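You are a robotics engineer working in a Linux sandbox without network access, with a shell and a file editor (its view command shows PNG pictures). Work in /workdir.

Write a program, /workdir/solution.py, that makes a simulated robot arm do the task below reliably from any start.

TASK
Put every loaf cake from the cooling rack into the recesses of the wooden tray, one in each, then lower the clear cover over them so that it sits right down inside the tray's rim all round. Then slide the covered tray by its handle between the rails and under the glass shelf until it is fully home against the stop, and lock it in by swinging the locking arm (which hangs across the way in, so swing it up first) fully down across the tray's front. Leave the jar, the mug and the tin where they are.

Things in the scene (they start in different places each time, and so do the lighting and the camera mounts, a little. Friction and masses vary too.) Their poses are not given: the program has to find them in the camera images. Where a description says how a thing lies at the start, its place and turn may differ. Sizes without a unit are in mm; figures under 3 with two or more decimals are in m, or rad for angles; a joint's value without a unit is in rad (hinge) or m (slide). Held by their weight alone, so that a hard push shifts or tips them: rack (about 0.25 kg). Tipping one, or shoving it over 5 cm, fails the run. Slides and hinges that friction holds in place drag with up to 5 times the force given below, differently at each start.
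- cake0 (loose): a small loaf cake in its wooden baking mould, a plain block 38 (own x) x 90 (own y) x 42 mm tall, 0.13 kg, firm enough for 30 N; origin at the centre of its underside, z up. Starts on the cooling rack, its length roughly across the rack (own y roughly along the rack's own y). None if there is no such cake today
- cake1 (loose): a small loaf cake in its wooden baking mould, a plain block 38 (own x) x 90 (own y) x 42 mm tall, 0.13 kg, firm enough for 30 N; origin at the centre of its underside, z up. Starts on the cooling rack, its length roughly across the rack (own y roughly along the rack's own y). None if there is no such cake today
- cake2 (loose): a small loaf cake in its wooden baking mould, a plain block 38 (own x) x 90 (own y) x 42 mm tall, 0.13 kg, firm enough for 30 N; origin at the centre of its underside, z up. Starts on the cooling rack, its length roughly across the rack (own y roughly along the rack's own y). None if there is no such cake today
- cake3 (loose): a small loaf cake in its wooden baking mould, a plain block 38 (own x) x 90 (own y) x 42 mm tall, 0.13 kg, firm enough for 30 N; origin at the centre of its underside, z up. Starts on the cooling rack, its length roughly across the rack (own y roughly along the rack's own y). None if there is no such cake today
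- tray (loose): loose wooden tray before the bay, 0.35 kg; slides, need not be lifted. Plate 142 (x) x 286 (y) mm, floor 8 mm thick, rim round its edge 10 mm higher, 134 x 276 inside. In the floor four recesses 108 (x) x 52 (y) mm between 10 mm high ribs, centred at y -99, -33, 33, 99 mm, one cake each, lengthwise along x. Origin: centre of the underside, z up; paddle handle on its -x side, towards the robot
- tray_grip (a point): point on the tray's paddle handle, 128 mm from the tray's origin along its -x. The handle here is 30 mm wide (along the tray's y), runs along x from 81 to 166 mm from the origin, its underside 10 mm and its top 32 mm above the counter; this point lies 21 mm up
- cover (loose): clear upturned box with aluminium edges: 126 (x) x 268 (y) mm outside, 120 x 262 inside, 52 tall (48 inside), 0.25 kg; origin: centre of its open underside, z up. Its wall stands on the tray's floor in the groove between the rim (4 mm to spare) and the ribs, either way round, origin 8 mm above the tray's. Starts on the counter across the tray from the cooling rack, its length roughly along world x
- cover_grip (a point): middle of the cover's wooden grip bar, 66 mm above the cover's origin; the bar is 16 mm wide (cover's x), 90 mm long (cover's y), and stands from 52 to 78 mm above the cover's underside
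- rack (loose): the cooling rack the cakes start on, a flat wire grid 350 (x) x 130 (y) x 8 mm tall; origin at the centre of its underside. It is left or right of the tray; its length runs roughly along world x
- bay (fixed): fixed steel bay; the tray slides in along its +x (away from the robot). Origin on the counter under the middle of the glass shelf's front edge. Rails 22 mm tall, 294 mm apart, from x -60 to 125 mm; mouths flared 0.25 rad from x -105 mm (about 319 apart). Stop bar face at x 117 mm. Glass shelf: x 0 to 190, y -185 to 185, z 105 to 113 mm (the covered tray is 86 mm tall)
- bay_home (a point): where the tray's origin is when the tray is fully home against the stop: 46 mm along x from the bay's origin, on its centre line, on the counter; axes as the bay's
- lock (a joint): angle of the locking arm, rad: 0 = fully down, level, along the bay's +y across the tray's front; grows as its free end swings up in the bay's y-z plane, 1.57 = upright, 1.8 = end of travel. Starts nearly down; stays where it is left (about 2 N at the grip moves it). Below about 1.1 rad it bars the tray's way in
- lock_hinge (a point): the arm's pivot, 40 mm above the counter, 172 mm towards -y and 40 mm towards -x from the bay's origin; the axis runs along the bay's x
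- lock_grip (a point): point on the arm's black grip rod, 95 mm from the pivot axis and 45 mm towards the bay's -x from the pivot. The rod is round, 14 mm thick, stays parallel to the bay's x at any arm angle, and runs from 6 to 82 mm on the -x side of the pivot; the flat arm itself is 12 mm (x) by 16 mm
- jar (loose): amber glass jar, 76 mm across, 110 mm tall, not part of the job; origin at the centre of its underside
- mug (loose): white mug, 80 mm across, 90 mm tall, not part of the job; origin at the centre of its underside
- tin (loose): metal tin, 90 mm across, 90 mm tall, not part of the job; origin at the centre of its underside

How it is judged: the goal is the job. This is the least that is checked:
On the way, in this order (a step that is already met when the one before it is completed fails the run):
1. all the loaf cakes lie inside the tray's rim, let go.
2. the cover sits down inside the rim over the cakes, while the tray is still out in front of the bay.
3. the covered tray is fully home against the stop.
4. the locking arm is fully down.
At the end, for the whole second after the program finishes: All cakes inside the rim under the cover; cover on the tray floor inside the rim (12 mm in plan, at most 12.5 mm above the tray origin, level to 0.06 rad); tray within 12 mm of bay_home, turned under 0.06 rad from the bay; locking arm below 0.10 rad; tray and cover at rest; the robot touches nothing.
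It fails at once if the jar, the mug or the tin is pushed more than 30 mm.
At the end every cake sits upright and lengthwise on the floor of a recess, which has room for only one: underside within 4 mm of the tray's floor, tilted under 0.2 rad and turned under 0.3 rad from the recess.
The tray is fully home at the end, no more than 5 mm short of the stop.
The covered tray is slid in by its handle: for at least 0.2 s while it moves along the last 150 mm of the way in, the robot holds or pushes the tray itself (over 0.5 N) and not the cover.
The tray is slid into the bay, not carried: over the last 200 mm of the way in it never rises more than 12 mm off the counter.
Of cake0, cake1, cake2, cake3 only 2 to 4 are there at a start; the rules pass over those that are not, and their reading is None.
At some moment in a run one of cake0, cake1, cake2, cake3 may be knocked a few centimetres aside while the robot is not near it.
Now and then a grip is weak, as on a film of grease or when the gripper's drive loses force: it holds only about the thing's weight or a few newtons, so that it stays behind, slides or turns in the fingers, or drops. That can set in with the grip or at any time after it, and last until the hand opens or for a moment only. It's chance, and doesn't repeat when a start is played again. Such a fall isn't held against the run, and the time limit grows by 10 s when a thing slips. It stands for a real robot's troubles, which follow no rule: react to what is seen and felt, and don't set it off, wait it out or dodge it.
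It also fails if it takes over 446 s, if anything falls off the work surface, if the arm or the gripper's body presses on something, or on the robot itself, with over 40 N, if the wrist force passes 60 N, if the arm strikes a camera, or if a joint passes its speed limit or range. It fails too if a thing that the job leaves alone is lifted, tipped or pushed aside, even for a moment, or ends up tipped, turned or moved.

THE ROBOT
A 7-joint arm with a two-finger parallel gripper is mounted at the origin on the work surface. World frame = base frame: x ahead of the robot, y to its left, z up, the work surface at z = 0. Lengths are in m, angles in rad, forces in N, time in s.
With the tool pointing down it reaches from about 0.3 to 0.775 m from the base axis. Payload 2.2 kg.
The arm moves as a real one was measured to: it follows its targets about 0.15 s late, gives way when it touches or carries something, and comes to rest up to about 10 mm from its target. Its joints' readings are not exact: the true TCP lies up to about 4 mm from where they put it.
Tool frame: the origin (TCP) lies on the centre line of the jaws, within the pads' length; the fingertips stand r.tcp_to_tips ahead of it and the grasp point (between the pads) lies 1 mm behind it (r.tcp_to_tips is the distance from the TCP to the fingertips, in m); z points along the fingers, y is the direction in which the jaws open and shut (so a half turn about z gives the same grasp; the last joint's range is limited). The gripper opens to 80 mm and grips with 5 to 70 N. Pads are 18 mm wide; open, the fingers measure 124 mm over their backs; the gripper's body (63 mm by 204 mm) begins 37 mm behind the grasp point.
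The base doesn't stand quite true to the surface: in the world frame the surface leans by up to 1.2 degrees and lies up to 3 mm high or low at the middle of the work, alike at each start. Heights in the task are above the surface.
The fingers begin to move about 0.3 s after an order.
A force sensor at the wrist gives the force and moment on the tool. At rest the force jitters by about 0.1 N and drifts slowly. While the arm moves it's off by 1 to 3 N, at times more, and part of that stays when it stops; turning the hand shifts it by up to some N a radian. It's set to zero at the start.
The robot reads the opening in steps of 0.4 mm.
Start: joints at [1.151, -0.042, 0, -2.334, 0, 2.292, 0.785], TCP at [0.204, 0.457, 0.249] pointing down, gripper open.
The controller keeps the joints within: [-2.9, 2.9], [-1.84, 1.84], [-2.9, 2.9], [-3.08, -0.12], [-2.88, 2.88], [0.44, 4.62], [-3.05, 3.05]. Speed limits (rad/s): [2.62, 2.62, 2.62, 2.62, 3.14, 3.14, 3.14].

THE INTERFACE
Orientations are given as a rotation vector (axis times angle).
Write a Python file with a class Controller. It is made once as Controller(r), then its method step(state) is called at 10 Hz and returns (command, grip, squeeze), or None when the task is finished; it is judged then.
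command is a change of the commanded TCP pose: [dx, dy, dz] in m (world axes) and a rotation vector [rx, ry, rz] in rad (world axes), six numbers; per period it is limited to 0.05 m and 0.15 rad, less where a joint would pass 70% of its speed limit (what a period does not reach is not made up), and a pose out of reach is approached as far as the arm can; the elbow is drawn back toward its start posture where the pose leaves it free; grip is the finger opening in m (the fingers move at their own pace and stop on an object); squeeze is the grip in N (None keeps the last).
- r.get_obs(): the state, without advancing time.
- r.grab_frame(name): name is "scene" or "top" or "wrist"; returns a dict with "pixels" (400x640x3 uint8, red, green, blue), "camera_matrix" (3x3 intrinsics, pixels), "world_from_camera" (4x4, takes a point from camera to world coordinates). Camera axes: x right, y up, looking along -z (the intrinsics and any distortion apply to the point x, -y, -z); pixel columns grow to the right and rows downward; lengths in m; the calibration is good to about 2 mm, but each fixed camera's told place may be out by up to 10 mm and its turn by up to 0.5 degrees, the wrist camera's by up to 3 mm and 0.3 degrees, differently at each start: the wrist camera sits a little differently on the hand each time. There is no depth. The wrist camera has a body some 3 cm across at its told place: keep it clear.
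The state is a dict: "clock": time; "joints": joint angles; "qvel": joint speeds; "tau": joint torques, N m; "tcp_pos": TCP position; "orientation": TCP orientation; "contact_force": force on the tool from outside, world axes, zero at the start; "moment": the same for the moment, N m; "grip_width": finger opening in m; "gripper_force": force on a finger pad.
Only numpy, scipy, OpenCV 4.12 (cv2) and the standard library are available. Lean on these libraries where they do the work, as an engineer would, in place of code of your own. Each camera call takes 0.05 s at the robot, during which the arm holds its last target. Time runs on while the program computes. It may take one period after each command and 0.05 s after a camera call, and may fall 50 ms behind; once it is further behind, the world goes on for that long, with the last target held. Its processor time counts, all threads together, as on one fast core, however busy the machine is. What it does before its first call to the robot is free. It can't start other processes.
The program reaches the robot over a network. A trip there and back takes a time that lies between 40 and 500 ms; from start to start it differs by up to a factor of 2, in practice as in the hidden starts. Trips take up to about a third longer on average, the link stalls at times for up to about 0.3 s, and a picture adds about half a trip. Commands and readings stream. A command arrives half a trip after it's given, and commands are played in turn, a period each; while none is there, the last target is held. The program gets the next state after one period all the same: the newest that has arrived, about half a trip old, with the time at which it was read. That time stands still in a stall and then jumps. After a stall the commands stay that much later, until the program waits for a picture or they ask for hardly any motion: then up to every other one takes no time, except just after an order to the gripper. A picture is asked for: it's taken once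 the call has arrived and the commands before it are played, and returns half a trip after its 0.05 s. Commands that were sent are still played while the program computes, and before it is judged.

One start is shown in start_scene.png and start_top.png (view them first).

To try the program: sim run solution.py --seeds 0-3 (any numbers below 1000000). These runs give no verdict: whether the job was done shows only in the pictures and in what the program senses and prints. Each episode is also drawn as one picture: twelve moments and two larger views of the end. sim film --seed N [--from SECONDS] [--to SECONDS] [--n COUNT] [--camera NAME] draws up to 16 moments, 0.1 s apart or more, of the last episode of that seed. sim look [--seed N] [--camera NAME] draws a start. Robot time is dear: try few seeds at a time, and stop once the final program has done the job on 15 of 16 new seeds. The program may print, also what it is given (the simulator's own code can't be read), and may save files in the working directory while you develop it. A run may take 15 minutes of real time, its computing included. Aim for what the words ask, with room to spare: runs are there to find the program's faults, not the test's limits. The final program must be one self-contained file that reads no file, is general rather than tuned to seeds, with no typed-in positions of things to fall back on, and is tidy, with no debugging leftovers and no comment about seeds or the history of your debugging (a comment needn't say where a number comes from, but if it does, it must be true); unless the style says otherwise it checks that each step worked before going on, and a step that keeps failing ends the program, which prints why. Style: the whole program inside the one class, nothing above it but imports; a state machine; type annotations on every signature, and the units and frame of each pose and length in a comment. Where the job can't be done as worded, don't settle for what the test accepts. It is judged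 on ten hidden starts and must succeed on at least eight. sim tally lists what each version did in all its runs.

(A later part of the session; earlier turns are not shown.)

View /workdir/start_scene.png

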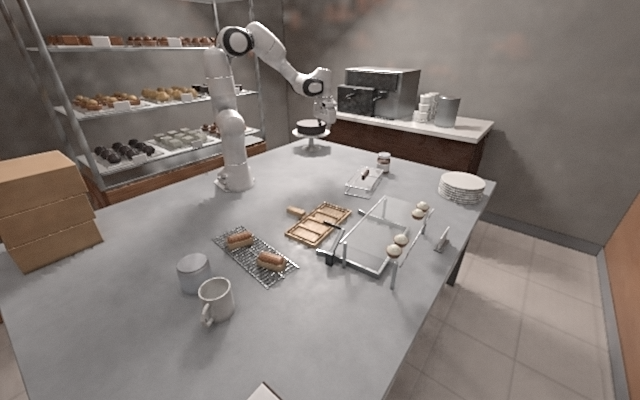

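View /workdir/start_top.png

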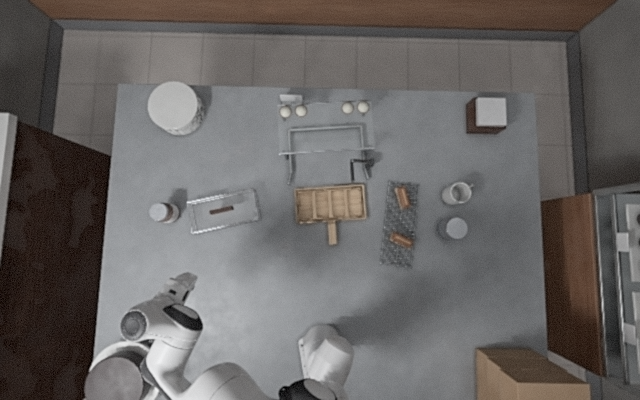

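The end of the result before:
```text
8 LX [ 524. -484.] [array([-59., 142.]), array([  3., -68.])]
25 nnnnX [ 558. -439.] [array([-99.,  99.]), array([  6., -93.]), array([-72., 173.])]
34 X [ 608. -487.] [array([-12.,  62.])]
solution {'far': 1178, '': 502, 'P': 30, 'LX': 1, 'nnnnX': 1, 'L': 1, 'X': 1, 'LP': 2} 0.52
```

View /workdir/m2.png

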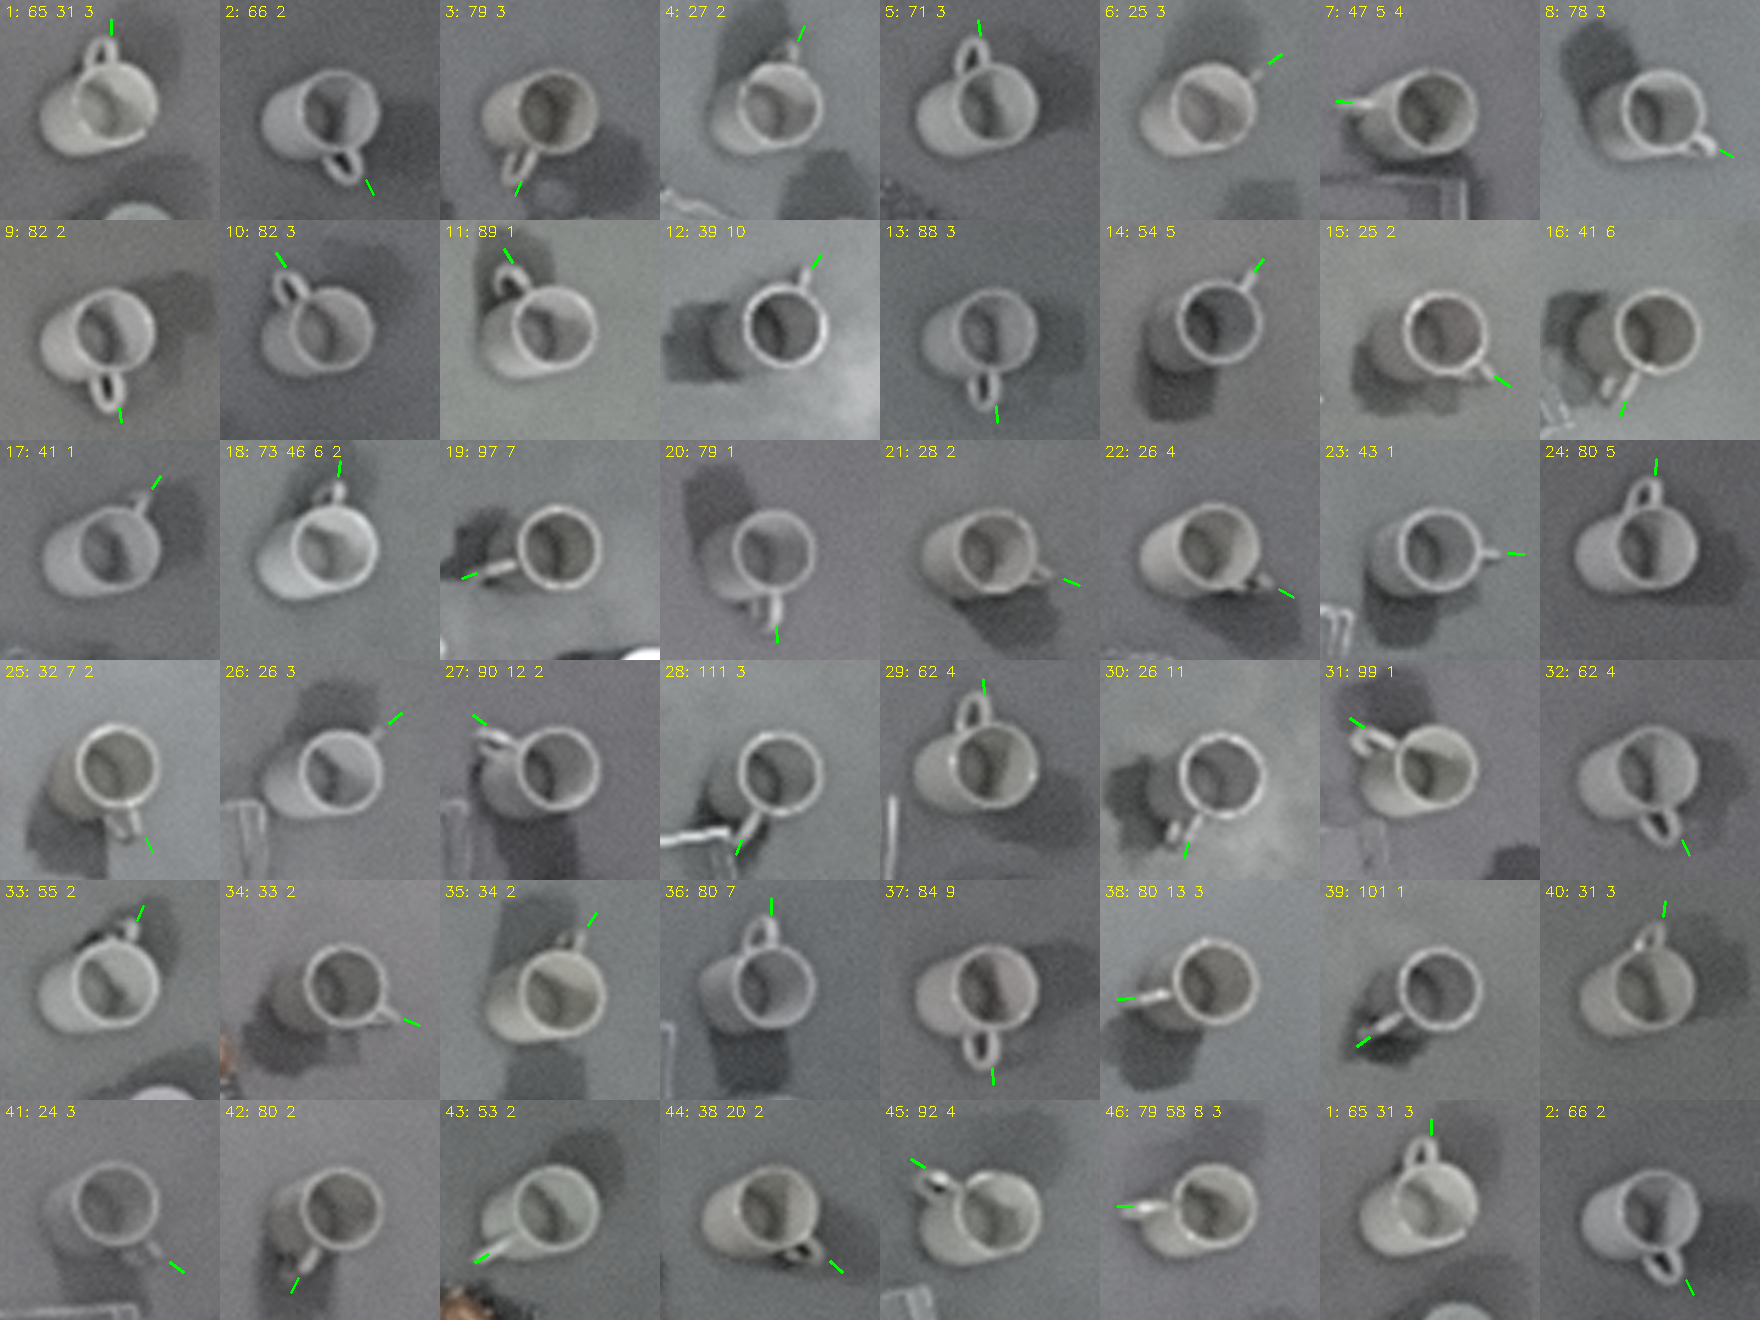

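```bash
cd /workdir && cat t18.py && sed -n 1,520p solution.py
```

```bash
cd /workdir && sim tally | tail -40; cat t5.py; cat mc.py
```

```text
import pickle,cv2,numpy as np
from solution import Controller
L,F=pickle.load(open('data/p1.pkl','rb'))
class Rb:
    tcp_to_tips=.008
    def get_obs(s): return F[2]['st']
c=Controller(Rb()); c.mount=np.linalg.inv(c._hand())@F[2]['world_from_camera']
ims=[]
for k in range(1,47):
    im=cv2.imread(f'tops/{k}.png'); f=dict(F[0],pixels=im[...,::-1].copy())
    c.tray=c._search_tray(c._view(f,False),c._pose(.54),.26); c._learn_wood(f,False,c.tray); v=c._view(f,False); c._take_stock(v)
    cen=[b[:48].mean(0) for b in c.bystanders if b[:,2].max()<.1]; q=max([q for q in cen if q[0]>.5] or cen,key=lambda q:-abs(q[0]-.62))
    z=4; big=cv2.resize(im,None,fx=z,fy=z,interpolation=cv2.INTER_CUBIC); out=[]
    for q in cen:
        an=np.arange(0,2*np.pi,.05)
        def sc(h):
            along=np.stack([np.cos(an),np.sin(an)],1)[:,None]; side=along[...,::-1]*(-1,1); r=np.linspace(.05,.066,6)[None,:,None]
            S=[c._plan_view(v,'grey',q[:2]+along*r+side*o,h) for o in (0,-.011,.011)]
            return np.nan_to_num(np.minimum(S[0]-S[1],S[0]-S[2]).mean(1))
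        s=sc(.072); a=an[s.argmax()]; out.append((s.max(),q,a))
    s,q,a=max(out,key=lambda o:o[0])
    P=c._project(v,np.array([[*(q[:2]+r*np.array([np.cos(a),np.sin(a)])),.072] for r in (0,.075,.09)]))*z+1.5
    cv2.line(big,tuple(P[1].astype(int)),tuple(P[2].astype(int)),(0,255,0),2)
    m=P[0].astype(int); t=cv2.copyMakeBorder(big,200,200,200,200,0)[m[1]+90:m[1]+310,m[0]+90:m[0]+310].copy()
    ims.append(cv2.putText(t,'%d: '%k+' '.join('%d'%o[0] for o in sorted(out,key=lambda o:-o[0])),(4,16),0,.5,(0,255,255),1))
ims+=ims[:2]
cv2.imwrite('m2.png',np.vstack([np.hstack(ims[i:i+8]) for i in range(0,48,8)]))
from __future__ import annotations

import itertools
from collections import Counter
from collections.abc import Callable, Generator, Sequence
from enum import Enum
from typing import Any, NamedTuple

import cv2
import numpy as np
from scipy.optimize import least_squares, linear_sum_assignment
from scipy.spatial.transform import Rotation


class Controller:
    """Loads the cakes into the tray, covers it, slides it into the bay and locks it in.

    Lengths are in m, angles in rad, forces in N and times in s unless a comment says otherwise.
    A pose is a 4x4 matrix, a pose vector is (x, y, z, roll, pitch, yaw). Both are in the counter
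    frame unless a comment says otherwise. The frames are:
      counter  the world frame, leant and raised so that z = 0 is the work surface;
      hand     origin at the TCP, z from the fingers to the wrist, y along the jaws' travel;
      cake     origin at the centre of the underside, z up, x along its length;
      cover    origin at the centre of the underside, z up, x along its length;
      tray     origin at the centre of the underside, z up, handle towards -x;
      bay      origin on the counter under the shelf's front edge, z up, x along the way in.

    Each state is a generator that yields one command a period and returns the next state.
    """

    class State(Enum):
        CALIBRATE = "find the tray and the bay"
        SURVEY = "survey the counter"
        PICK_CAKE = "pick up a cake"
        PULL_CAKE = "pull a cake into the open"
        NUDGE_CAKE = "push a cake into the open"
        RETURN_CAKE = "put a tumbled cake back on the rack"
        RIGHT_CAKE = "turn a tumbled cake upright"
        PLACE_CAKE = "put a cake into a recess"
        CHECK_CAKES = "check the cakes"
        SWING_LOCK = "swing the locking arm"
        CHECK_LOCK = "check the locking arm"
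        PICK_COVER = "pick up the cover"
        PLACE_COVER = "lower the cover into the tray"
        RETURN_COVER = "put the cover back on the counter"
        CHECK_COVER = "check the cover"
        SLIDE_TRAY = "slide the tray home"
        FIND_TRAY = "find the covered tray"
        CHECK_HOME = "check that the tray is home"
        DONE = "finish"
        GIVE_UP = "give up"

    class Setback(Exception):
        """A step did not work; the message says why."""

    class View(NamedTuple):
        intrinsics: np.ndarray          # 3x3, pixels
        camera: np.ndarray              # told pose of the camera, world frame
        cues: dict[str, np.ndarray]     # images in grey levels, NaN where the fingers are
        on_wrist: bool

    class Fit(NamedTuple):
        values: np.ndarray              # the fitted parameters
        matched: np.ndarray             # per outline: share of its visible part that lies on an edge
        visible: np.ndarray             # per outline: share that is in the picture

    class Grip(NamedTuple):
        pose: np.ndarray                # of the hand
        opening: float
        cramped: bool                   # the hand would touch something else
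        cost: float

    class Shift(NamedTuple):
        start: np.ndarray               # the hand's first pose
        end: np.ndarray                 # the hand's last pose
        cake: np.ndarray                # the cake's pose afterwards
        cost: float

    PERIOD = 0.1
    MAX_SHIFT, MAX_TWIST = 0.033, 0.135     # of the command in one period
    MAX_TRIM = np.array([0.014, 0.014, 0.014, 0.06, 0.06, 0.06])       # pose vector: the most that friction and sag explain
    MAX_FAILURES = 7                    # of any one state
    SMALL_SPREAD = np.array([0.003, 0.003, 0.003, 0.04, 0.04, 0.03])    # pose vector: the error of a good guess

    # Arm and hand; sizes in the hand frame.
    TOOL_FROM_HAND = np.diag([1.0, -1.0, -1.0, 1.0])
    FULL_OPENING = 0.08
    MID_TURN, MAX_TURN = np.pi / 4, 2.75    # yaw about the arm's plane: mid-range of the last joint, and its easy swing
    TURN_RATE, PITCH_RATE = 1.3, 0.45   # rad/s: with the hand upright, and as it leans far over
    TRAVEL_HEIGHT = 0.17                # TCP above the counter
    REACH = (0.28, 0.80)                # of the TCP from the base's axis; things are searched for within it

    # Cake, in the cake frame.
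    CAKE_SIZE = np.array([0.090, 0.038, 0.042])
    CAKE_GRIP_Z = 0.030
    CAKE_GRIP_WIDTH = 0.040             # between its width and its height, as it may lie on its side
    CAKE_SQUEEZE = 20.0
    PULL_OPENING, TURN_OPENING = 0.054, 0.068   # of the fingers: to pull a cake out, and to turn a tumbled one
    TURN_HEIGHT = 0.098                 # TCP above the counter, at which a cake held near one end can be pitched
    RACK_TOP = 0.008                    # above the counter
    CAKE_LIFTS = (0.032, 0.066, 0.11, 0.16)     # heights of its underside above the counter at which it may be carried

    # Tray, in the tray frame.
    FLOOR_Z, RIM_Z = 0.008, 0.018
    RECESS_Y = (-0.099, -0.033, 0.033, 0.099)
    HANDLE_GRIP = (-0.135, 0.0, 0.024)
    HANDLE_WIDTH = 0.030

    # Cover, in the cover frame.
    BAR_GRIP_Z = 0.067
    BAR_WIDTH = 0.016

    # Bay and locking arm, in the bay frame.
    HOME_X = 0.046
    LINE_UP_X = -0.195                  # tray origin, with the tray clear of the rails' mouths
    THROAT_X = -0.131                   # tray origin, as the tray's front reaches the straight rails
    HINGE = (-0.040, -0.172, 0.040)
    LOCK_RADIUS = 0.095
    ROD_GRIP_X = -0.092
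    ROD_WIDTH = 0.014
    LOCK_UP, LOCK_CLEAR, LOCK_SHUT = 1.65, 1.3, 0.05    # angles: aimed for, accepted as up, accepted as down

    def __init__(self, r: Any) -> None:
        self.robot = r
        self.obs = r.get_obs()
        self._build_models()

        self.ground = np.eye(4)         # counter frame in the world frame
        self.mount = np.eye(4)          # told wrist camera in the hand frame
        self.mount_fix = np.eye(4)      # true wrist camera in the frame of the told one
        self.top_fix = np.eye(4)        # shift of the top camera, counter frame
        self.wood_hue: dict[bool, float] = {}   # the tray's (R-G)/(G-B), by whether the camera is the wrist's
        self.lag = 1.0                  # from a command to the reading that shows it carried out

        self.parked = self._hand()
        self.aim = self._vector(self.parked)    # pose vector that the hand should be at
        self.trim = np.zeros(6)                 # added to the aim, to make up for friction and sag
        self.sent = self.parked.copy()          # commanded hand pose, world frame
        self.last_moved = self.obs["clock"]     # when the command last changed
        self.opening, self.squeeze = self.FULL_OPENING, self.CAKE_SQUEEZE
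        self.approach: float | None = None      # opening with which the present grip was taken
        self.held_width: float | None = None    # opening while something is gripped
        self.in_hand: np.ndarray | None = None  # pose of the carried thing, hand frame

        self.top_frame: dict[str, Any] | None = None
        self.tray = self.bay = self.cover = self.cover_start = np.eye(4)
        self.cakes: list[np.ndarray] = []
        self.cake_index = 0             # the cake being moved
        self.rack_spots: list[np.ndarray] = []  # places on the rack, along the row that the cakes started in
        self.bystanders: list[np.ndarray] = []  # point clouds of the jar, the mug and the tin
        self.lock = 0.0                 # angle of the locking arm
        self.lane = 0.0                 # y of the line along which the tray is slid in, bay frame
        self.tray_home = False

        self.state = self.State.CALIBRATE
        self.failures: Counter = Counter()      # by state
        self.machine = self._run()

    def step(self, state: dict[str, Any]) -> tuple[np.ndarray, float, float] | None:
        self.obs = state
        command = next(self.machine, None)
        return None if command is None else (command, self.opening, self.squeeze)

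    # ------------------------------------------------------------------ state machine

    def _run(self) -> Generator[np.ndarray, None, None]:
        state = self.State
        table = {   # state: (its work, the state that follows a setback in it)
            state.CALIBRATE: (self._calibrate, state.CALIBRATE),
            state.SURVEY: (self._survey, state.SURVEY),
            state.PICK_CAKE: (self._pick_cake, state.PICK_CAKE),
            state.PULL_CAKE: (self._pull_cake, state.PICK_CAKE),
            state.NUDGE_CAKE: (self._nudge_cake, state.PICK_CAKE),
            state.RETURN_CAKE: (self._return_cake, state.PICK_CAKE),
            state.RIGHT_CAKE: (self._right_cake, state.PICK_CAKE),
            state.PLACE_CAKE: (self._place_cake, state.CHECK_CAKES),
            state.CHECK_CAKES: (self._check_cakes, state.SURVEY),
            state.SWING_LOCK: (self._swing_lock, state.CHECK_LOCK),
            state.CHECK_LOCK: (self._check_lock, state.CHECK_LOCK),
            state.PICK_COVER: (self._pick_cover, state.PICK_COVER),
            state.PLACE_COVER: (self._place_cover, state.CHECK_COVER),
            state.RETURN_COVER: (self._return_cover, state.CHECK_COVER),
            state.CHECK_COVER: (self._check_cover, state.CHECK_COVER),
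            state.SLIDE_TRAY: (self._slide_tray, state.FIND_TRAY),
            state.FIND_TRAY: (self._find_tray, state.FIND_TRAY),
            state.CHECK_HOME: (self._check_home, state.FIND_TRAY),
        }
        while self.state in table:
            work, fallback = table[self.state]
            try:
                self.state = yield from work()
            except self.Setback as reason:
                yield from self._back_off()
                self.state = self._retry(str(reason), fallback)
        if self.state is state.DONE:
            gap = self.HOME_X - (np.linalg.inv(self.bay) @ self.tray)[0, 3]
            print(f"{self.obs['clock']:.0f} s: done; {len(self.cakes)} cakes covered, "
                  f"tray {gap * 1000:.1f} mm from the stop, locking arm at {self.lock:.2f} rad")
        else:
            yield from self._back_off()

    def _retry(self, reason: str, following: State) -> State:
        """Counts a failure of the present state; returns the state to go on with."""
        self.failures[self.state] += 1
        print(f"{self.obs['clock']:.0f} s: trouble trying to {self.state.value}: {reason}")
        if self.failures[self.state] < self.MAX_FAILURES:
            return following
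        print(f"Giving up after {self.MAX_FAILURES} failures to {self.state.value}: {reason}")
        return self.State.GIVE_UP

    def _calibrate(self) -> Generator[np.ndarray, None, State]:
        """Views the tray from two opposite sides, which tells the camera's mount and the counter's lean."""
        yield from self._travel(self.parked)
        started = self.robot.get_obs()["clock"]
        self.top_frame = self.robot.grab_frame("top")
        wrist_frame = self.robot.grab_frame("wrist")
        self.obs = self.robot.get_obs()
        self.lag = 0.4 + min((self.obs["clock"] - started) / 3, 0.7)    # two pictures take three trips
        self.mount = np.linalg.inv(self.ground @ self._hand()) @ wrist_frame["world_from_camera"]

        self.top_fix = np.eye(4)
        rough = self._search_tray(self._view(self.top_frame, False), self._pose(np.mean(self.REACH)), 0.26)
        self._learn_wood(self.top_frame, False, rough)
        views = [(yield from self._look(rough @ self._pose(0.0, 0.0, 0.21)))]
        self.tray = self._search_tray(views[0], rough, 0.06)
        self._fit_tray(views[:1], lean=0.01)
        self._learn_wood(self.robot.grab_frame("wrist"), True, self.tray)
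        for x, yaw in ((0.10, 0.0), (0.09, np.pi), (0.0, np.pi)):      # tray frame
            views.append((yield from self._look(self.tray @ self._pose(x, 0.0, 0.21, yaw=yaw))))
        self._fit_mount([views[0], views[2], views[3]])
        self.top_fix = self._pose(*(self.tray - rough)[:2, 3])
        self._find_bay(views[1:3])
        return self.State.SURVEY

    def _survey(self) -> Generator[np.ndarray, None, State]:
        """Finds the loose things roughly, in a picture from above with the arm out of the way."""
        if self.top_frame is None:
            yield from self._travel(self.parked)
            self.top_frame = self.robot.grab_frame("top")
        view, self.top_frame = self._view(self.top_frame, False), None
        if self.cakes:
            self._recount_cakes(view)
        else:
            self._take_stock(view)
        return self.State.PICK_CAKE

    def _pick_cake(self) -> Generator[np.ndarray, None, State]:
        loose = [i for i, cake in enumerate(self.cakes) if self._recess_of(cake) is None]
        if not loose:
            return self.State.CHECK_CAKES
        grips = {i: self._plan_grip(i, self.cakes[i]) for i in loose}

        def order(i: int) -> tuple[bool, float]:
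            """A tumbled cake that is not in the tray's way waits until the rack is clear."""
            can_wait = self._is_tumbled(self.cakes[i]) and not self._is_over_tray(self.cakes[i], self.cake_cloud)
            return can_wait, grips[i].cost + self._distance(self.cakes[i], self.tray)

        self.cake_index = index = min(loose, key=order)
        views = yield from self._look_twice(self._above(grips[index].pose, self.TRAVEL_HEIGHT), 0.03)
< truncated lines 287-307 >
...ay from tall things by its end, with the hand leaning back from them."""
        pull = self._plan_pull(self.cake_index)
        if pull is None:
            return self.State.NUDGE_CAKE
        yield from self._shift_leaning(pull.start, pull.end, self.PULL_OPENING, pull.end[2, 3] + 0.01)
        self.cakes[self.cake_index] = pull.cake
        return self.State.PICK_CAKE

    def _nudge_cake(self) -> Generator[np.ndarray, None, State]:
        """Pushes a cake, with shut fingers, to where it can be gripped."""
        push = self._plan_nudge(self.cake_index)
        self.opening = 0.0
        yield from self._travel(self._above(push.start, self.TRAVEL_HEIGHT))
        yield from self._move(self._pose(z=0.06) @ push.start, 0.15, self.PITCH_RATE)
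        yield from self._settle(0.002, 0.03)
        if (yield from self._move(push.start, 0.04, limit=7.0)):
            raise self.Setback("the hand meets something on its way down")
        self.cakes[self.cake_index] = push.cake
        yield from self._move(push.end, 0.04, limit=7.0)
        yield from self._move(self._pose(*0.15 * (push.start - push.end)[:2, 3], 0.06) @ self._pose(*self.aim), 0.1)
        yield from self._straighten()
        return self.State.PICK_CAKE

    def _return_cake(self) -> Generator[np.ndarray, None, State]:
        """Lays the held cake, still on its side, where there is most room to turn it."""
        index = self.cake_index
        spot, has_room = self._plan_righting(index)
        parts = [(self._apply(self.on_side, points), cue) for points, cue in self.tumbled_parts]
        try:
            spot = yield from self._carry(spot, parts, self.cake_block, self._obstacles(cake=index), self.CAKE_LIFTS)
            yield from self._set_down(spot @ np.linalg.inv(self.in_hand))
        finally:
            self.cakes[index] = self._hand() @ self.in_hand @ self.on_side
        yield from self._release(0.02)
        return self.State.RIGHT_CAKE if has_room else self._retry("there is no room to turn it", self.State.PICK_CAKE)

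    def _right_cake(self) -> Generator[np.ndarray, None, State]:
        """The jaws do not span a cake's length, so it is pitched onto its end, gripped the other way and pitched down."""
        spot, _ = self._plan_righting(self.cake_index)
        low, first, second = self._righting_grips(spot)
        if self.cakes[self.cake_index][:3, 2] @ low[:3, 1] < 0:     # its top has to come to face the second grip's +x
            first, second = second, first
        for start, end in ((low, first), (second, low)):
            yield from self._shift_leaning(start, end, self.TURN_OPENING, self.TURN_HEIGHT)
        self.cakes[self.cake_index] = spot
        return self.State.PICK_CAKE

    def _place_cake(self) -> Generator[np.ndarray, None, State]:
        index = self.cake_index
        seat = self.tray @ self._pose(0.0, self._choose_recess(), self.FLOOR_Z)
        try:
            seat = yield from self._carry(seat, self.held_cake_parts, self.cake_block, self._obstacles(cake=index),
                                          self.CAKE_LIFTS)
        finally:
            self.cakes[index] = self._hand() @ self.in_hand
        self.cakes[index] = seat
        slant = self._vector(self.in_hand)[3] / 2   # a cake gripped aslant shares that with the hand, and rights itself
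        seat = seat @ self._pose(z=abs(slant) * self.CAKE_SIZE[1] / 2, roll=slant)
        yield from self._move(self._pose(z=0.022) @ seat @ np.linalg.inv(self.in_hand), 0.15)
        yield from self._wait(0.3)
        self._fit_in_hand(self.held_cake_parts)
        goal = seat @ np.linalg.inv(self.in_hand)
        yield from self._move(self._pose(z=0.018) @ goal, 0.1)
        yield from self._settle(0.0018, 0.025)
        yield from self._lower(goal, 0.003)
        yield from self._release(0.011)
        return self.State.CHECK_CAKES

    def _check_cakes(self) -> Generator[np.ndarray, None, State]:
        views = yield from self._look_twice(self._nearer_way_round(self.tray @ self._pose(z=0.18)), 0.035)
        self.tray = self._search_tray(views[0], self.tray, 0.06)
        if self._fit_tray(views) < 0.6:
            return self._retry("the tray has moved between the two pictures", self.State.CHECK_CAKES)
        seen = self._find_cakes(views, self.tray)
        if any(self._recess_of(cake) is not None and i not in seen for i, cake in enumerate(self.cakes)):
            raise self.Setback("a cake is missing from its recess")
        if self._recess_of(self.cakes[self.cake_index]) is None:
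            return self._retry("the last one moved does not sit in a recess", self.State.PICK_CAKE)
        if any(self._recess_of(cake) is None for cake in self.cakes):
            return self.State.PICK_CAKE
        return self.State.PICK_COVER if self.lock > self.LOCK_CLEAR else self.State.SWING_LOCK

    def _swing_lock(self) -> Generator[np.ndarray, None, State]:
        """Swings the locking arm by its rod: down if the tray is home, and otherwise up."""
        def grip(angle: float, depth: float) -> np.ndarray:
            """Hand pose with the rod lying depth behind the TCP; the camera keeps away from the shelf."""
            _, y, z = self._apply(self._lock_frame(np.eye(4), angle), np.array([0.0, self.LOCK_RADIUS, 0.0]))   # bay frame
            return self.bay @ self._pose(self.ROD_GRIP_X, y, z - depth, yaw=np.pi)

        # As the rod turns between the pads it rolls towards the fingertips, so the grip starts deep.
        angles = np.linspace(self.lock, 0.0 if self.tray_home else self.LOCK_UP, 20)
        arc = [grip(angle, depth) for angle, depth in zip(angles, np.linspace(0.004, 0.0, 20))]
        yield from self._travel(self._above(arc[0], max(self.TRAVEL_HEIGHT, arc[0][2, 3] + 0.045)))
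        yield from self._take(arc[0], 0.056, self.ROD_WIDTH, 25.0, 0.025)
        if (yield from self._follow(arc, 0.05, limit=32.0)):
            raise self.Setback("it is blocked")
        if self.tray_home:      # the arm gives way to the hinge's friction, so press on until the end is felt
            yield from self._move(self._pose(z=-0.04) @ arc[-1], 0.012, limit=9.0)
        yield from self._release(0.04)
        return self.State.CHECK_LOCK

    def _check_lock(self) -> Generator[np.ndarray, None, State]:
        views = yield from self._look_twice(self.bay @ self._pose(-0.08, -0.01, 0.24, yaw=np.pi), 0.06)
        self._fit_lock(views)
        if (self.lock > self.LOCK_SHUT) if self.tray_home else (self.lock < self.LOCK_CLEAR):
            return self._retry(f"it stands at {self.lock:.2f} rad", self.State.SWING_LOCK)
        if not self.tray_home:
            return self.State.CHECK_CAKES
        self._fit_tray(views)
        return self.State.DONE if self._tray_is_home() else self._retry("the tray has moved", self.State.CHECK_HOME)

    def _pick_cover(self) -> Generator[np.ndarray, None, State]:
        yield from self._find_cover()
        grip = self._nearer_way_round(self.cover @ self._pose(z=self.BAR_GRIP_Z))
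        yield from self._travel(self._above(grip, self.TRAVEL_HEIGHT))
        yield from self._take(grip, 0.045, self.BAR_WIDTH, 50.0, 0.03)
        self._note_in_hand(self.cover)
        return self.State.RETURN_COVER if self._is_over_tray(self.cover, self.cover_cloud) else self.State.PLACE_COVER

    def _place_cover(self) -> Generator[np.ndarray, None, State]:
        seat = self.tray @ self._pose(z=self.FLOOR_Z, yaw=np.pi / 2)
        try:
            seat = yield from self._carry(seat, self.cover_parts, self.cover_block, self._obstacles(cover=False),
                                          (0.066, 0.10, 0.125))
            for height, tolerance in ((0.052, 0.002), (0.017, 0.0007)):    # underside above its seat
                yield from self._wait()
                self._fit_in_hand(self.cover_parts)
                goal = seat @ np.linalg.inv(self.in_hand)
                if (yield from self._move(self._pose(z=height) @ goal, 0.05, limit=6.0)):
                    return self._retry("it meets something above the rim", self.State.RETURN_COVER)
                yield from self._settle(tolerance, 7 * tolerance)
            short = yield from self._lower(goal, 0.003)
        finally:
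            self.cover = self._hand() @ self.in_hand
        if short > 0.005:
            return self._retry(f"it stops {short * 1000:.0f} mm above the tray's floor", self.State.RETURN_COVER)
        yield from self._release(0.02)
        return self.State.CHECK_COVER

    def _return_cover(self) -> Generator[np.ndarray, None, State]:
        """Clears the tray of a cover that is not seated, so that the tray and the cakes can be looked at again."""
        try:
            spot = yield from self._carry(self.cover_start, self.cover_parts, self.cover_block,
                                          self._obstacles(cover=False), (0.075, 0.10, 0.125))
            yield from self._set_down(spot @ np.linalg.inv(self.in_hand))
        finally:
            self.cover = self._hand() @ self.in_hand
        yield from self._release(0.02)
        return self.State.CHECK_CAKES

    def _check_cover(self) -> Generator[np.ndarray, None, State]:
        yield from self._find_cover()
        if not self._is_over_tray(self.cover, self.cover_cloud):
            return self.State.CHECK_CAKES
        x, y, z, roll, pitch, _ = self._vector(np.linalg.inv(self.tray) @ self.cover)
        if max(abs(x), abs(y)) > 0.012 or z > self.FLOOR_Z + 0.003 or max(abs(roll), abs(pitch)) > 0.03:
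            return self._retry("it is not down inside the rim", self.State.PICK_COVER)
        return self.State.SLIDE_TRAY

    def _slide_tray(self) -> Generator[np.ndarray, None, State]:
        offset = self._pose(*self.HANDLE_GRIP, yaw=np.pi)   # tray frame; the camera keeps away from the shelf

        def grip_at(x: float, yaw: float = 0.0) -> np.ndarray:
            """The hand's pose with the tray on its way in, at this x and yaw in the bay frame."""
            return self.bay @ self._pose(x, self.lane, yaw=yaw) @ offset

        def push_to(x: float, speed: float) -> Generator[np.ndarray, None, None]:
            if (yield from self._move(grip_at(x), speed, limit=12.0)):
                # A corner that catches on a rail turns the tray towards that rail; the next try keeps further from it.
                self.lane -= 0.002 * np.sign(self.aim[5] - self._vector(grip_at(x))[5])
                raise self.Setback("it catches on a rail")

        yield from self._travel(self._above(self.tray @ offset, self.TRAVEL_HEIGHT))
        yield from self._take(self.tray @ offset, 0.055, self.HANDLE_WIDTH, 70.0, 0.035)
        start, _, _, _, _, turn = self._vector(np.linalg.inv(self.bay) @ self.tray)
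        try:
            if start < self.THROAT_X + 0.02 or abs(turn) > 0.05:
                steered = [1, 5]        # y and yaw: friction acts differently on the move, so they are trimmed between pushes
                self.trim[steered] = 0.0
                # It starts a little askew, so that the joints' friction is taken up the way they turn during the slide.
                askew = np.copysign(0.04, np.linalg.det([grip_at(0.0)[:2, 3], self.bay[:2, 0]]))
                if (yield from self._move(grip_at(min(start, self.LINE_UP_X), askew), 0.03, turn_rate=0.15, limit=18.0)):
                    raise self.Setback("it sticks while it is lined up")
                for short in (0.045, 0.030, 0.018, 0.008):      # of the straight rails, along the bay's x
                    yield from push_to(self.THROAT_X - short, 0.03)
                    yield from self._wait()
                    self.trim[steered] += 0.8 * (self.aim - self._vector(self._hand()))[steered]
            if start < self.HOME_X - 0.015:
                yield from push_to(self.HOME_X - 0.01, 0.035)
            yield from self._move(grip_at(self.HOME_X + 0.025), 0.012, limit=9.0)
        finally:
            self.tray = self._flat(self._hand() @ np.linalg.inv(offset))
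        yield from self._release(0.025)
        return self.State.CHECK_HOME

    def _find_tray(self) -> Generator[np.ndarray, None, State]:
        """Looks from high up for the covered tray, which may have stayed anywhere along the way in."""
        view = yield from self._look(self.bay @ self._pose(-0.18, 0.0, 0.33, yaw=np.pi))
        self.tray = self._search_tray(view, self.bay @ self._pose(-0.08), 0.16)
        return self.State.CHECK_HOME

    def _check_home(self) -> Generator[np.ndarray, None, State]:
        view = yield from self._look(self.tray @ self._pose(-0.10, 0.0, 0.2, yaw=np.pi))
        shifts = np.arange(-0.07, 0.03, 0.0015)     # along the tray's x: the fingers may have slid on the handle
        self.tray = self._sharpest([view], [self.tray @ self._pose(x) for x in shifts], self.tray_parts)
        self._fit_tray([view])
        if not self._tray_is_home():
            return self._retry("it is not against the stop", self.State.SLIDE_TRAY)
        self.tray_home = True
        return self.State.SWING_LOCK

    # ------------------------------------------------------------------ steps shared by the states

    def _find_cover(self) -> Generator[np.ndarray, None, None]:
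        """Looks down on where the cover was last known to be, and measures its pose."""
        self._fit_cover((yield from self._look_twice(self._above(self._nearer_way_round(self.cover), 0.22), 0.035)))

    def _take(self, grip: np.ndarray, opening: float, width: float, squeeze: float,
              standoff: float) -> Generator[np.ndarray, None, None]:
        """Comes down to the grip pose from the standoff, and shuts the fingers on a thing of the width."""
        self.opening = opening
        yield from self._move(grip @ self._pose(z=standoff), 0.2)
        yield from self._settle(0.002, 0.025)
        if (yield from self._move(grip, 0.05, limit=8.0)):
            raise self.Setback("the hand meets something on its way down")
        yield from self._settle(0.0025, 0.03, tries=1)
        self.approach, self.squeeze = opening, squeeze
        yield from self._set_fingers(0.0)
        shut, force = self.obs["grip_width"], self.obs["gripper_force"]
        if abs(shut - width) > 0.006 or force < squeeze / 2:
            raise self.Setback(f"the fingers shut to {shut * 1000:.0f} mm with {force:.0f} N")
        self.held_width = shut

    def _note_in_hand(self, thing: np.ndarray) -> None:
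        """Notes how a thing just gripped at this pose sits in the hand; the jaws have centred it and lined it up."""
        _, _, _, roll, pitch, yaw = self._vector(np.linalg.inv(self._hand()) @ thing)
        gripped = np.linalg.inv(thing) @ self._hand()[:, 3]     # the TCP, in the thing's frame
        turn = self._pose(roll=roll, pitch=pitch, yaw=np.pi * np.round(yaw / np.pi))
        self.in_hand = turn @ self._pose(-gripped[0], 0.0, -gripped[2])

    def _carry(self, goal: np.ndarray, parts: Sequence[tuple[np.ndarray, str]], block: np.ndarray, obstacles: np.ndarray,
```

```text
versions 1-8: 13 runs
version 9, dev.py: 1 runs, on seeds 13; peak wrist force 15 N, highest fall 19 mm, largest shift of a thing to be left alone 0 mm
version 10, dev.py: 1 runs, on seeds 13; peak wrist force 20 N, highest fall 24 mm, largest shift of a thing to be left alone 0 mm
version 11, dev.py: 2 runs, on seeds 22,31; peak wrist force 21 N, highest fall 74 mm, largest shift of a thing to be left alone 0 mm
version 12, solution.py: 4 runs, on seeds 100-103; peak wrist force 36 N, highest fall 1 mm, largest shift of a thing to be left alone 0 mm
version 13, dev.py: 2 runs, on seeds 100,102; peak wrist force 24 N, highest fall 1 mm, largest shift of a thing to be left alone 0 mm
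version 14, dev.py: 1 runs, on seeds 100; peak wrist force 17 N, highest fall 0 mm, largest shift of a thing to be left alone 0 mm
version 15, dev.py: 1 runs, on seeds 22; peak wrist force 20 N, highest fall 0 mm, largest shift of a thing to be left alone 0 mm
version 16, solution.py: 4 runs, on seeds 104-107; peak wrist force 24 N, highest fall 0 mm, largest shift of a thing to be left alone 0 mm
version 17, dev.py: 2 runs, on seeds 105,107; peak wrist force 20 N, highest fall 0 mm, largest shift of a thing to be left alone 0 mm
version 18, solution.py: 4 runs, on seeds 108-111; peak wrist force 26 N, highest fall 0 mm, largest shift of a thing to be left alone 0 mm
version 19, dev.py: 3 runs, on seeds 43,109,111; peak wrist force 24 N, highest fall 23 mm, largest shift of a thing to be left alone 64 mm
version 20, dev.py: 2 runs, on seeds 100,109; peak wrist force 19 N, highest fall 0 mm, largest shift of a thing to be left alone 0 mm
The program as it stands hasn't run.
import pickle,cv2,numpy as np,time
from solution import Controller
np.set_printoptions(precision=1,suppress=True,linewidth=200)
L,F=pickle.load(open('data/p1.pkl','rb'))
class Rb:
    tcp_to_tips=.008
    def get_obs(s): return F[2]['st']
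c=Controller(Rb()); c.mount=np.linalg.inv(c._hand())@F[2]['world_from_camera']
ims=[]
for k in range(1,47):
    im=cv2.imread(f'tops/{k}.png'); f=dict(F[0],pixels=im[...,::-1].copy())
    c.tray=c._search_tray(c._view(f,False),c._pose(.54),.26); c._learn_wood(f,False,c.tray); v=c._view(f,False)
    t=time.time();c._take_stock(v)
    g=c._counter_grid()[0]; r=np.linalg.norm(g,axis=2)
    print(k,len(c.cakes),np.array([s for p,s in c._cake_patches(v,'warm',g,(r<.8)&(r>.3)&(abs(g[...,1]-c.tray[1,3])>.17),6)]),round(time.time()-t,2))
    for T,P,col in [(T,c.cake_parts[0][0],(0,255,0)) for T in c.cakes]+[(c.cover,c.cover_parts[1][0],(0,255,255)),(c.tray,c.tray_parts[0][0],(255,0,0))]+[(np.eye(4),b[b[:,2]==b[:,2].max()],(0,0,255) if b[:,2].max()>.1 else (255,0,255)) for b in c.bystanders]:
        cv2.polylines(im,[cv2.convexHull(np.int32(np.round(c._project(v,c._apply(T,P)))))],True,col,1)
    ims.append(cv2.putText(im[140:300,120:540].copy(),str(k),(5,20),0,0.6,(0,255,255),2))
ims+=ims[:2]
cv2.imwrite('m2.png',np.vstack([np.hstack(ims[i:i+4]) for i in range(0,48,4)]))
import pickle,cv2,numpy as np,time,sys,importlib,collections
C=importlib.import_module(sys.argv[1]).Controller
np.set_printoptions(precision=0,suppress=True,linewidth=200)
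L,F=pickle.load(open('data/p1.pkl','rb'))
class Rb:
    tcp_to_tips=.008
    def get_obs(s): return F[2]['st']
c=C(Rb()); c.mount=np.linalg.inv(c._hand())@F[2]['world_from_camera']
rng=np.random.default_rng(0); res=collections.Counter(); tmax=0
for k in range(1,47):
    im=cv2.imread(f'tops/{k}.png'); f=dict(F[0],pixels=im[...,::-1].copy())
    c.tray=c._search_tray(c._view(f,False),c._pose(.54),.26); c._learn_wood(f,False,c.tray); c._take_stock(c._view(f,False))
    c.bay=c.tray@c._pose(.197); c.lock=.4; start=list(c.cakes); cen=[b.mean(0) for b in c.bystanders]
    for i,cake in enumerate(start):
      for a in np.arange(12)*np.pi/6+rng.uniform(0,.5):
        D=rng.uniform(.08,.16); w=rng.uniform(-.3,.3); T=cake
        for s in np.linspace(0,1,16):
            U=c._pose(s*D*np.cos(a),s*D*np.sin(a))@cake@c._pose(yaw=s*w); P=c._apply(U,c.cake_cloud)
            if min(np.linalg.norm((P-q)[:,:2],axis=1).min() for q in cen)<.042: break
            if c._is_over_tray(U,c.cake_cloud): break
            T=U
        if min(np.linalg.norm(T[:2,3]-q[:2]) for q in cen)>.2: res['far']+=1; continue
        c.cakes=[T]; hist=''
        for n in range(4):
            if not c._plan_grip(0,c.cakes[0]).cramped: break
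            t=time.time()
            try:
                p=c._plan_pull(0) if hasattr(c,'_plan_pull') else None
                if p is not None: c.cakes[0]=p.cake; hist+='P'
                else:
                    p=c._plan_nudge(0); c.cakes[0]=p.cake; hist+='n' if abs(c._vector(p[0])[4])<.1 else 'L'
            except c.Setback: hist+='X'; break
            tmax=max(tmax,time.time()-t)
        else: hist+='X'
        res[hist]+=1
        if 'X' in hist and len(sys.argv)>2: print(k,hist,T[:2,3]*1000,[(np.linalg.inv(T)@np.r_[q,1])[:2]*1000 for q in cen if np.linalg.norm(T[:2,3]-q[:2])<.2])
print(sys.argv[1],dict(res),round(tmax,2))
```

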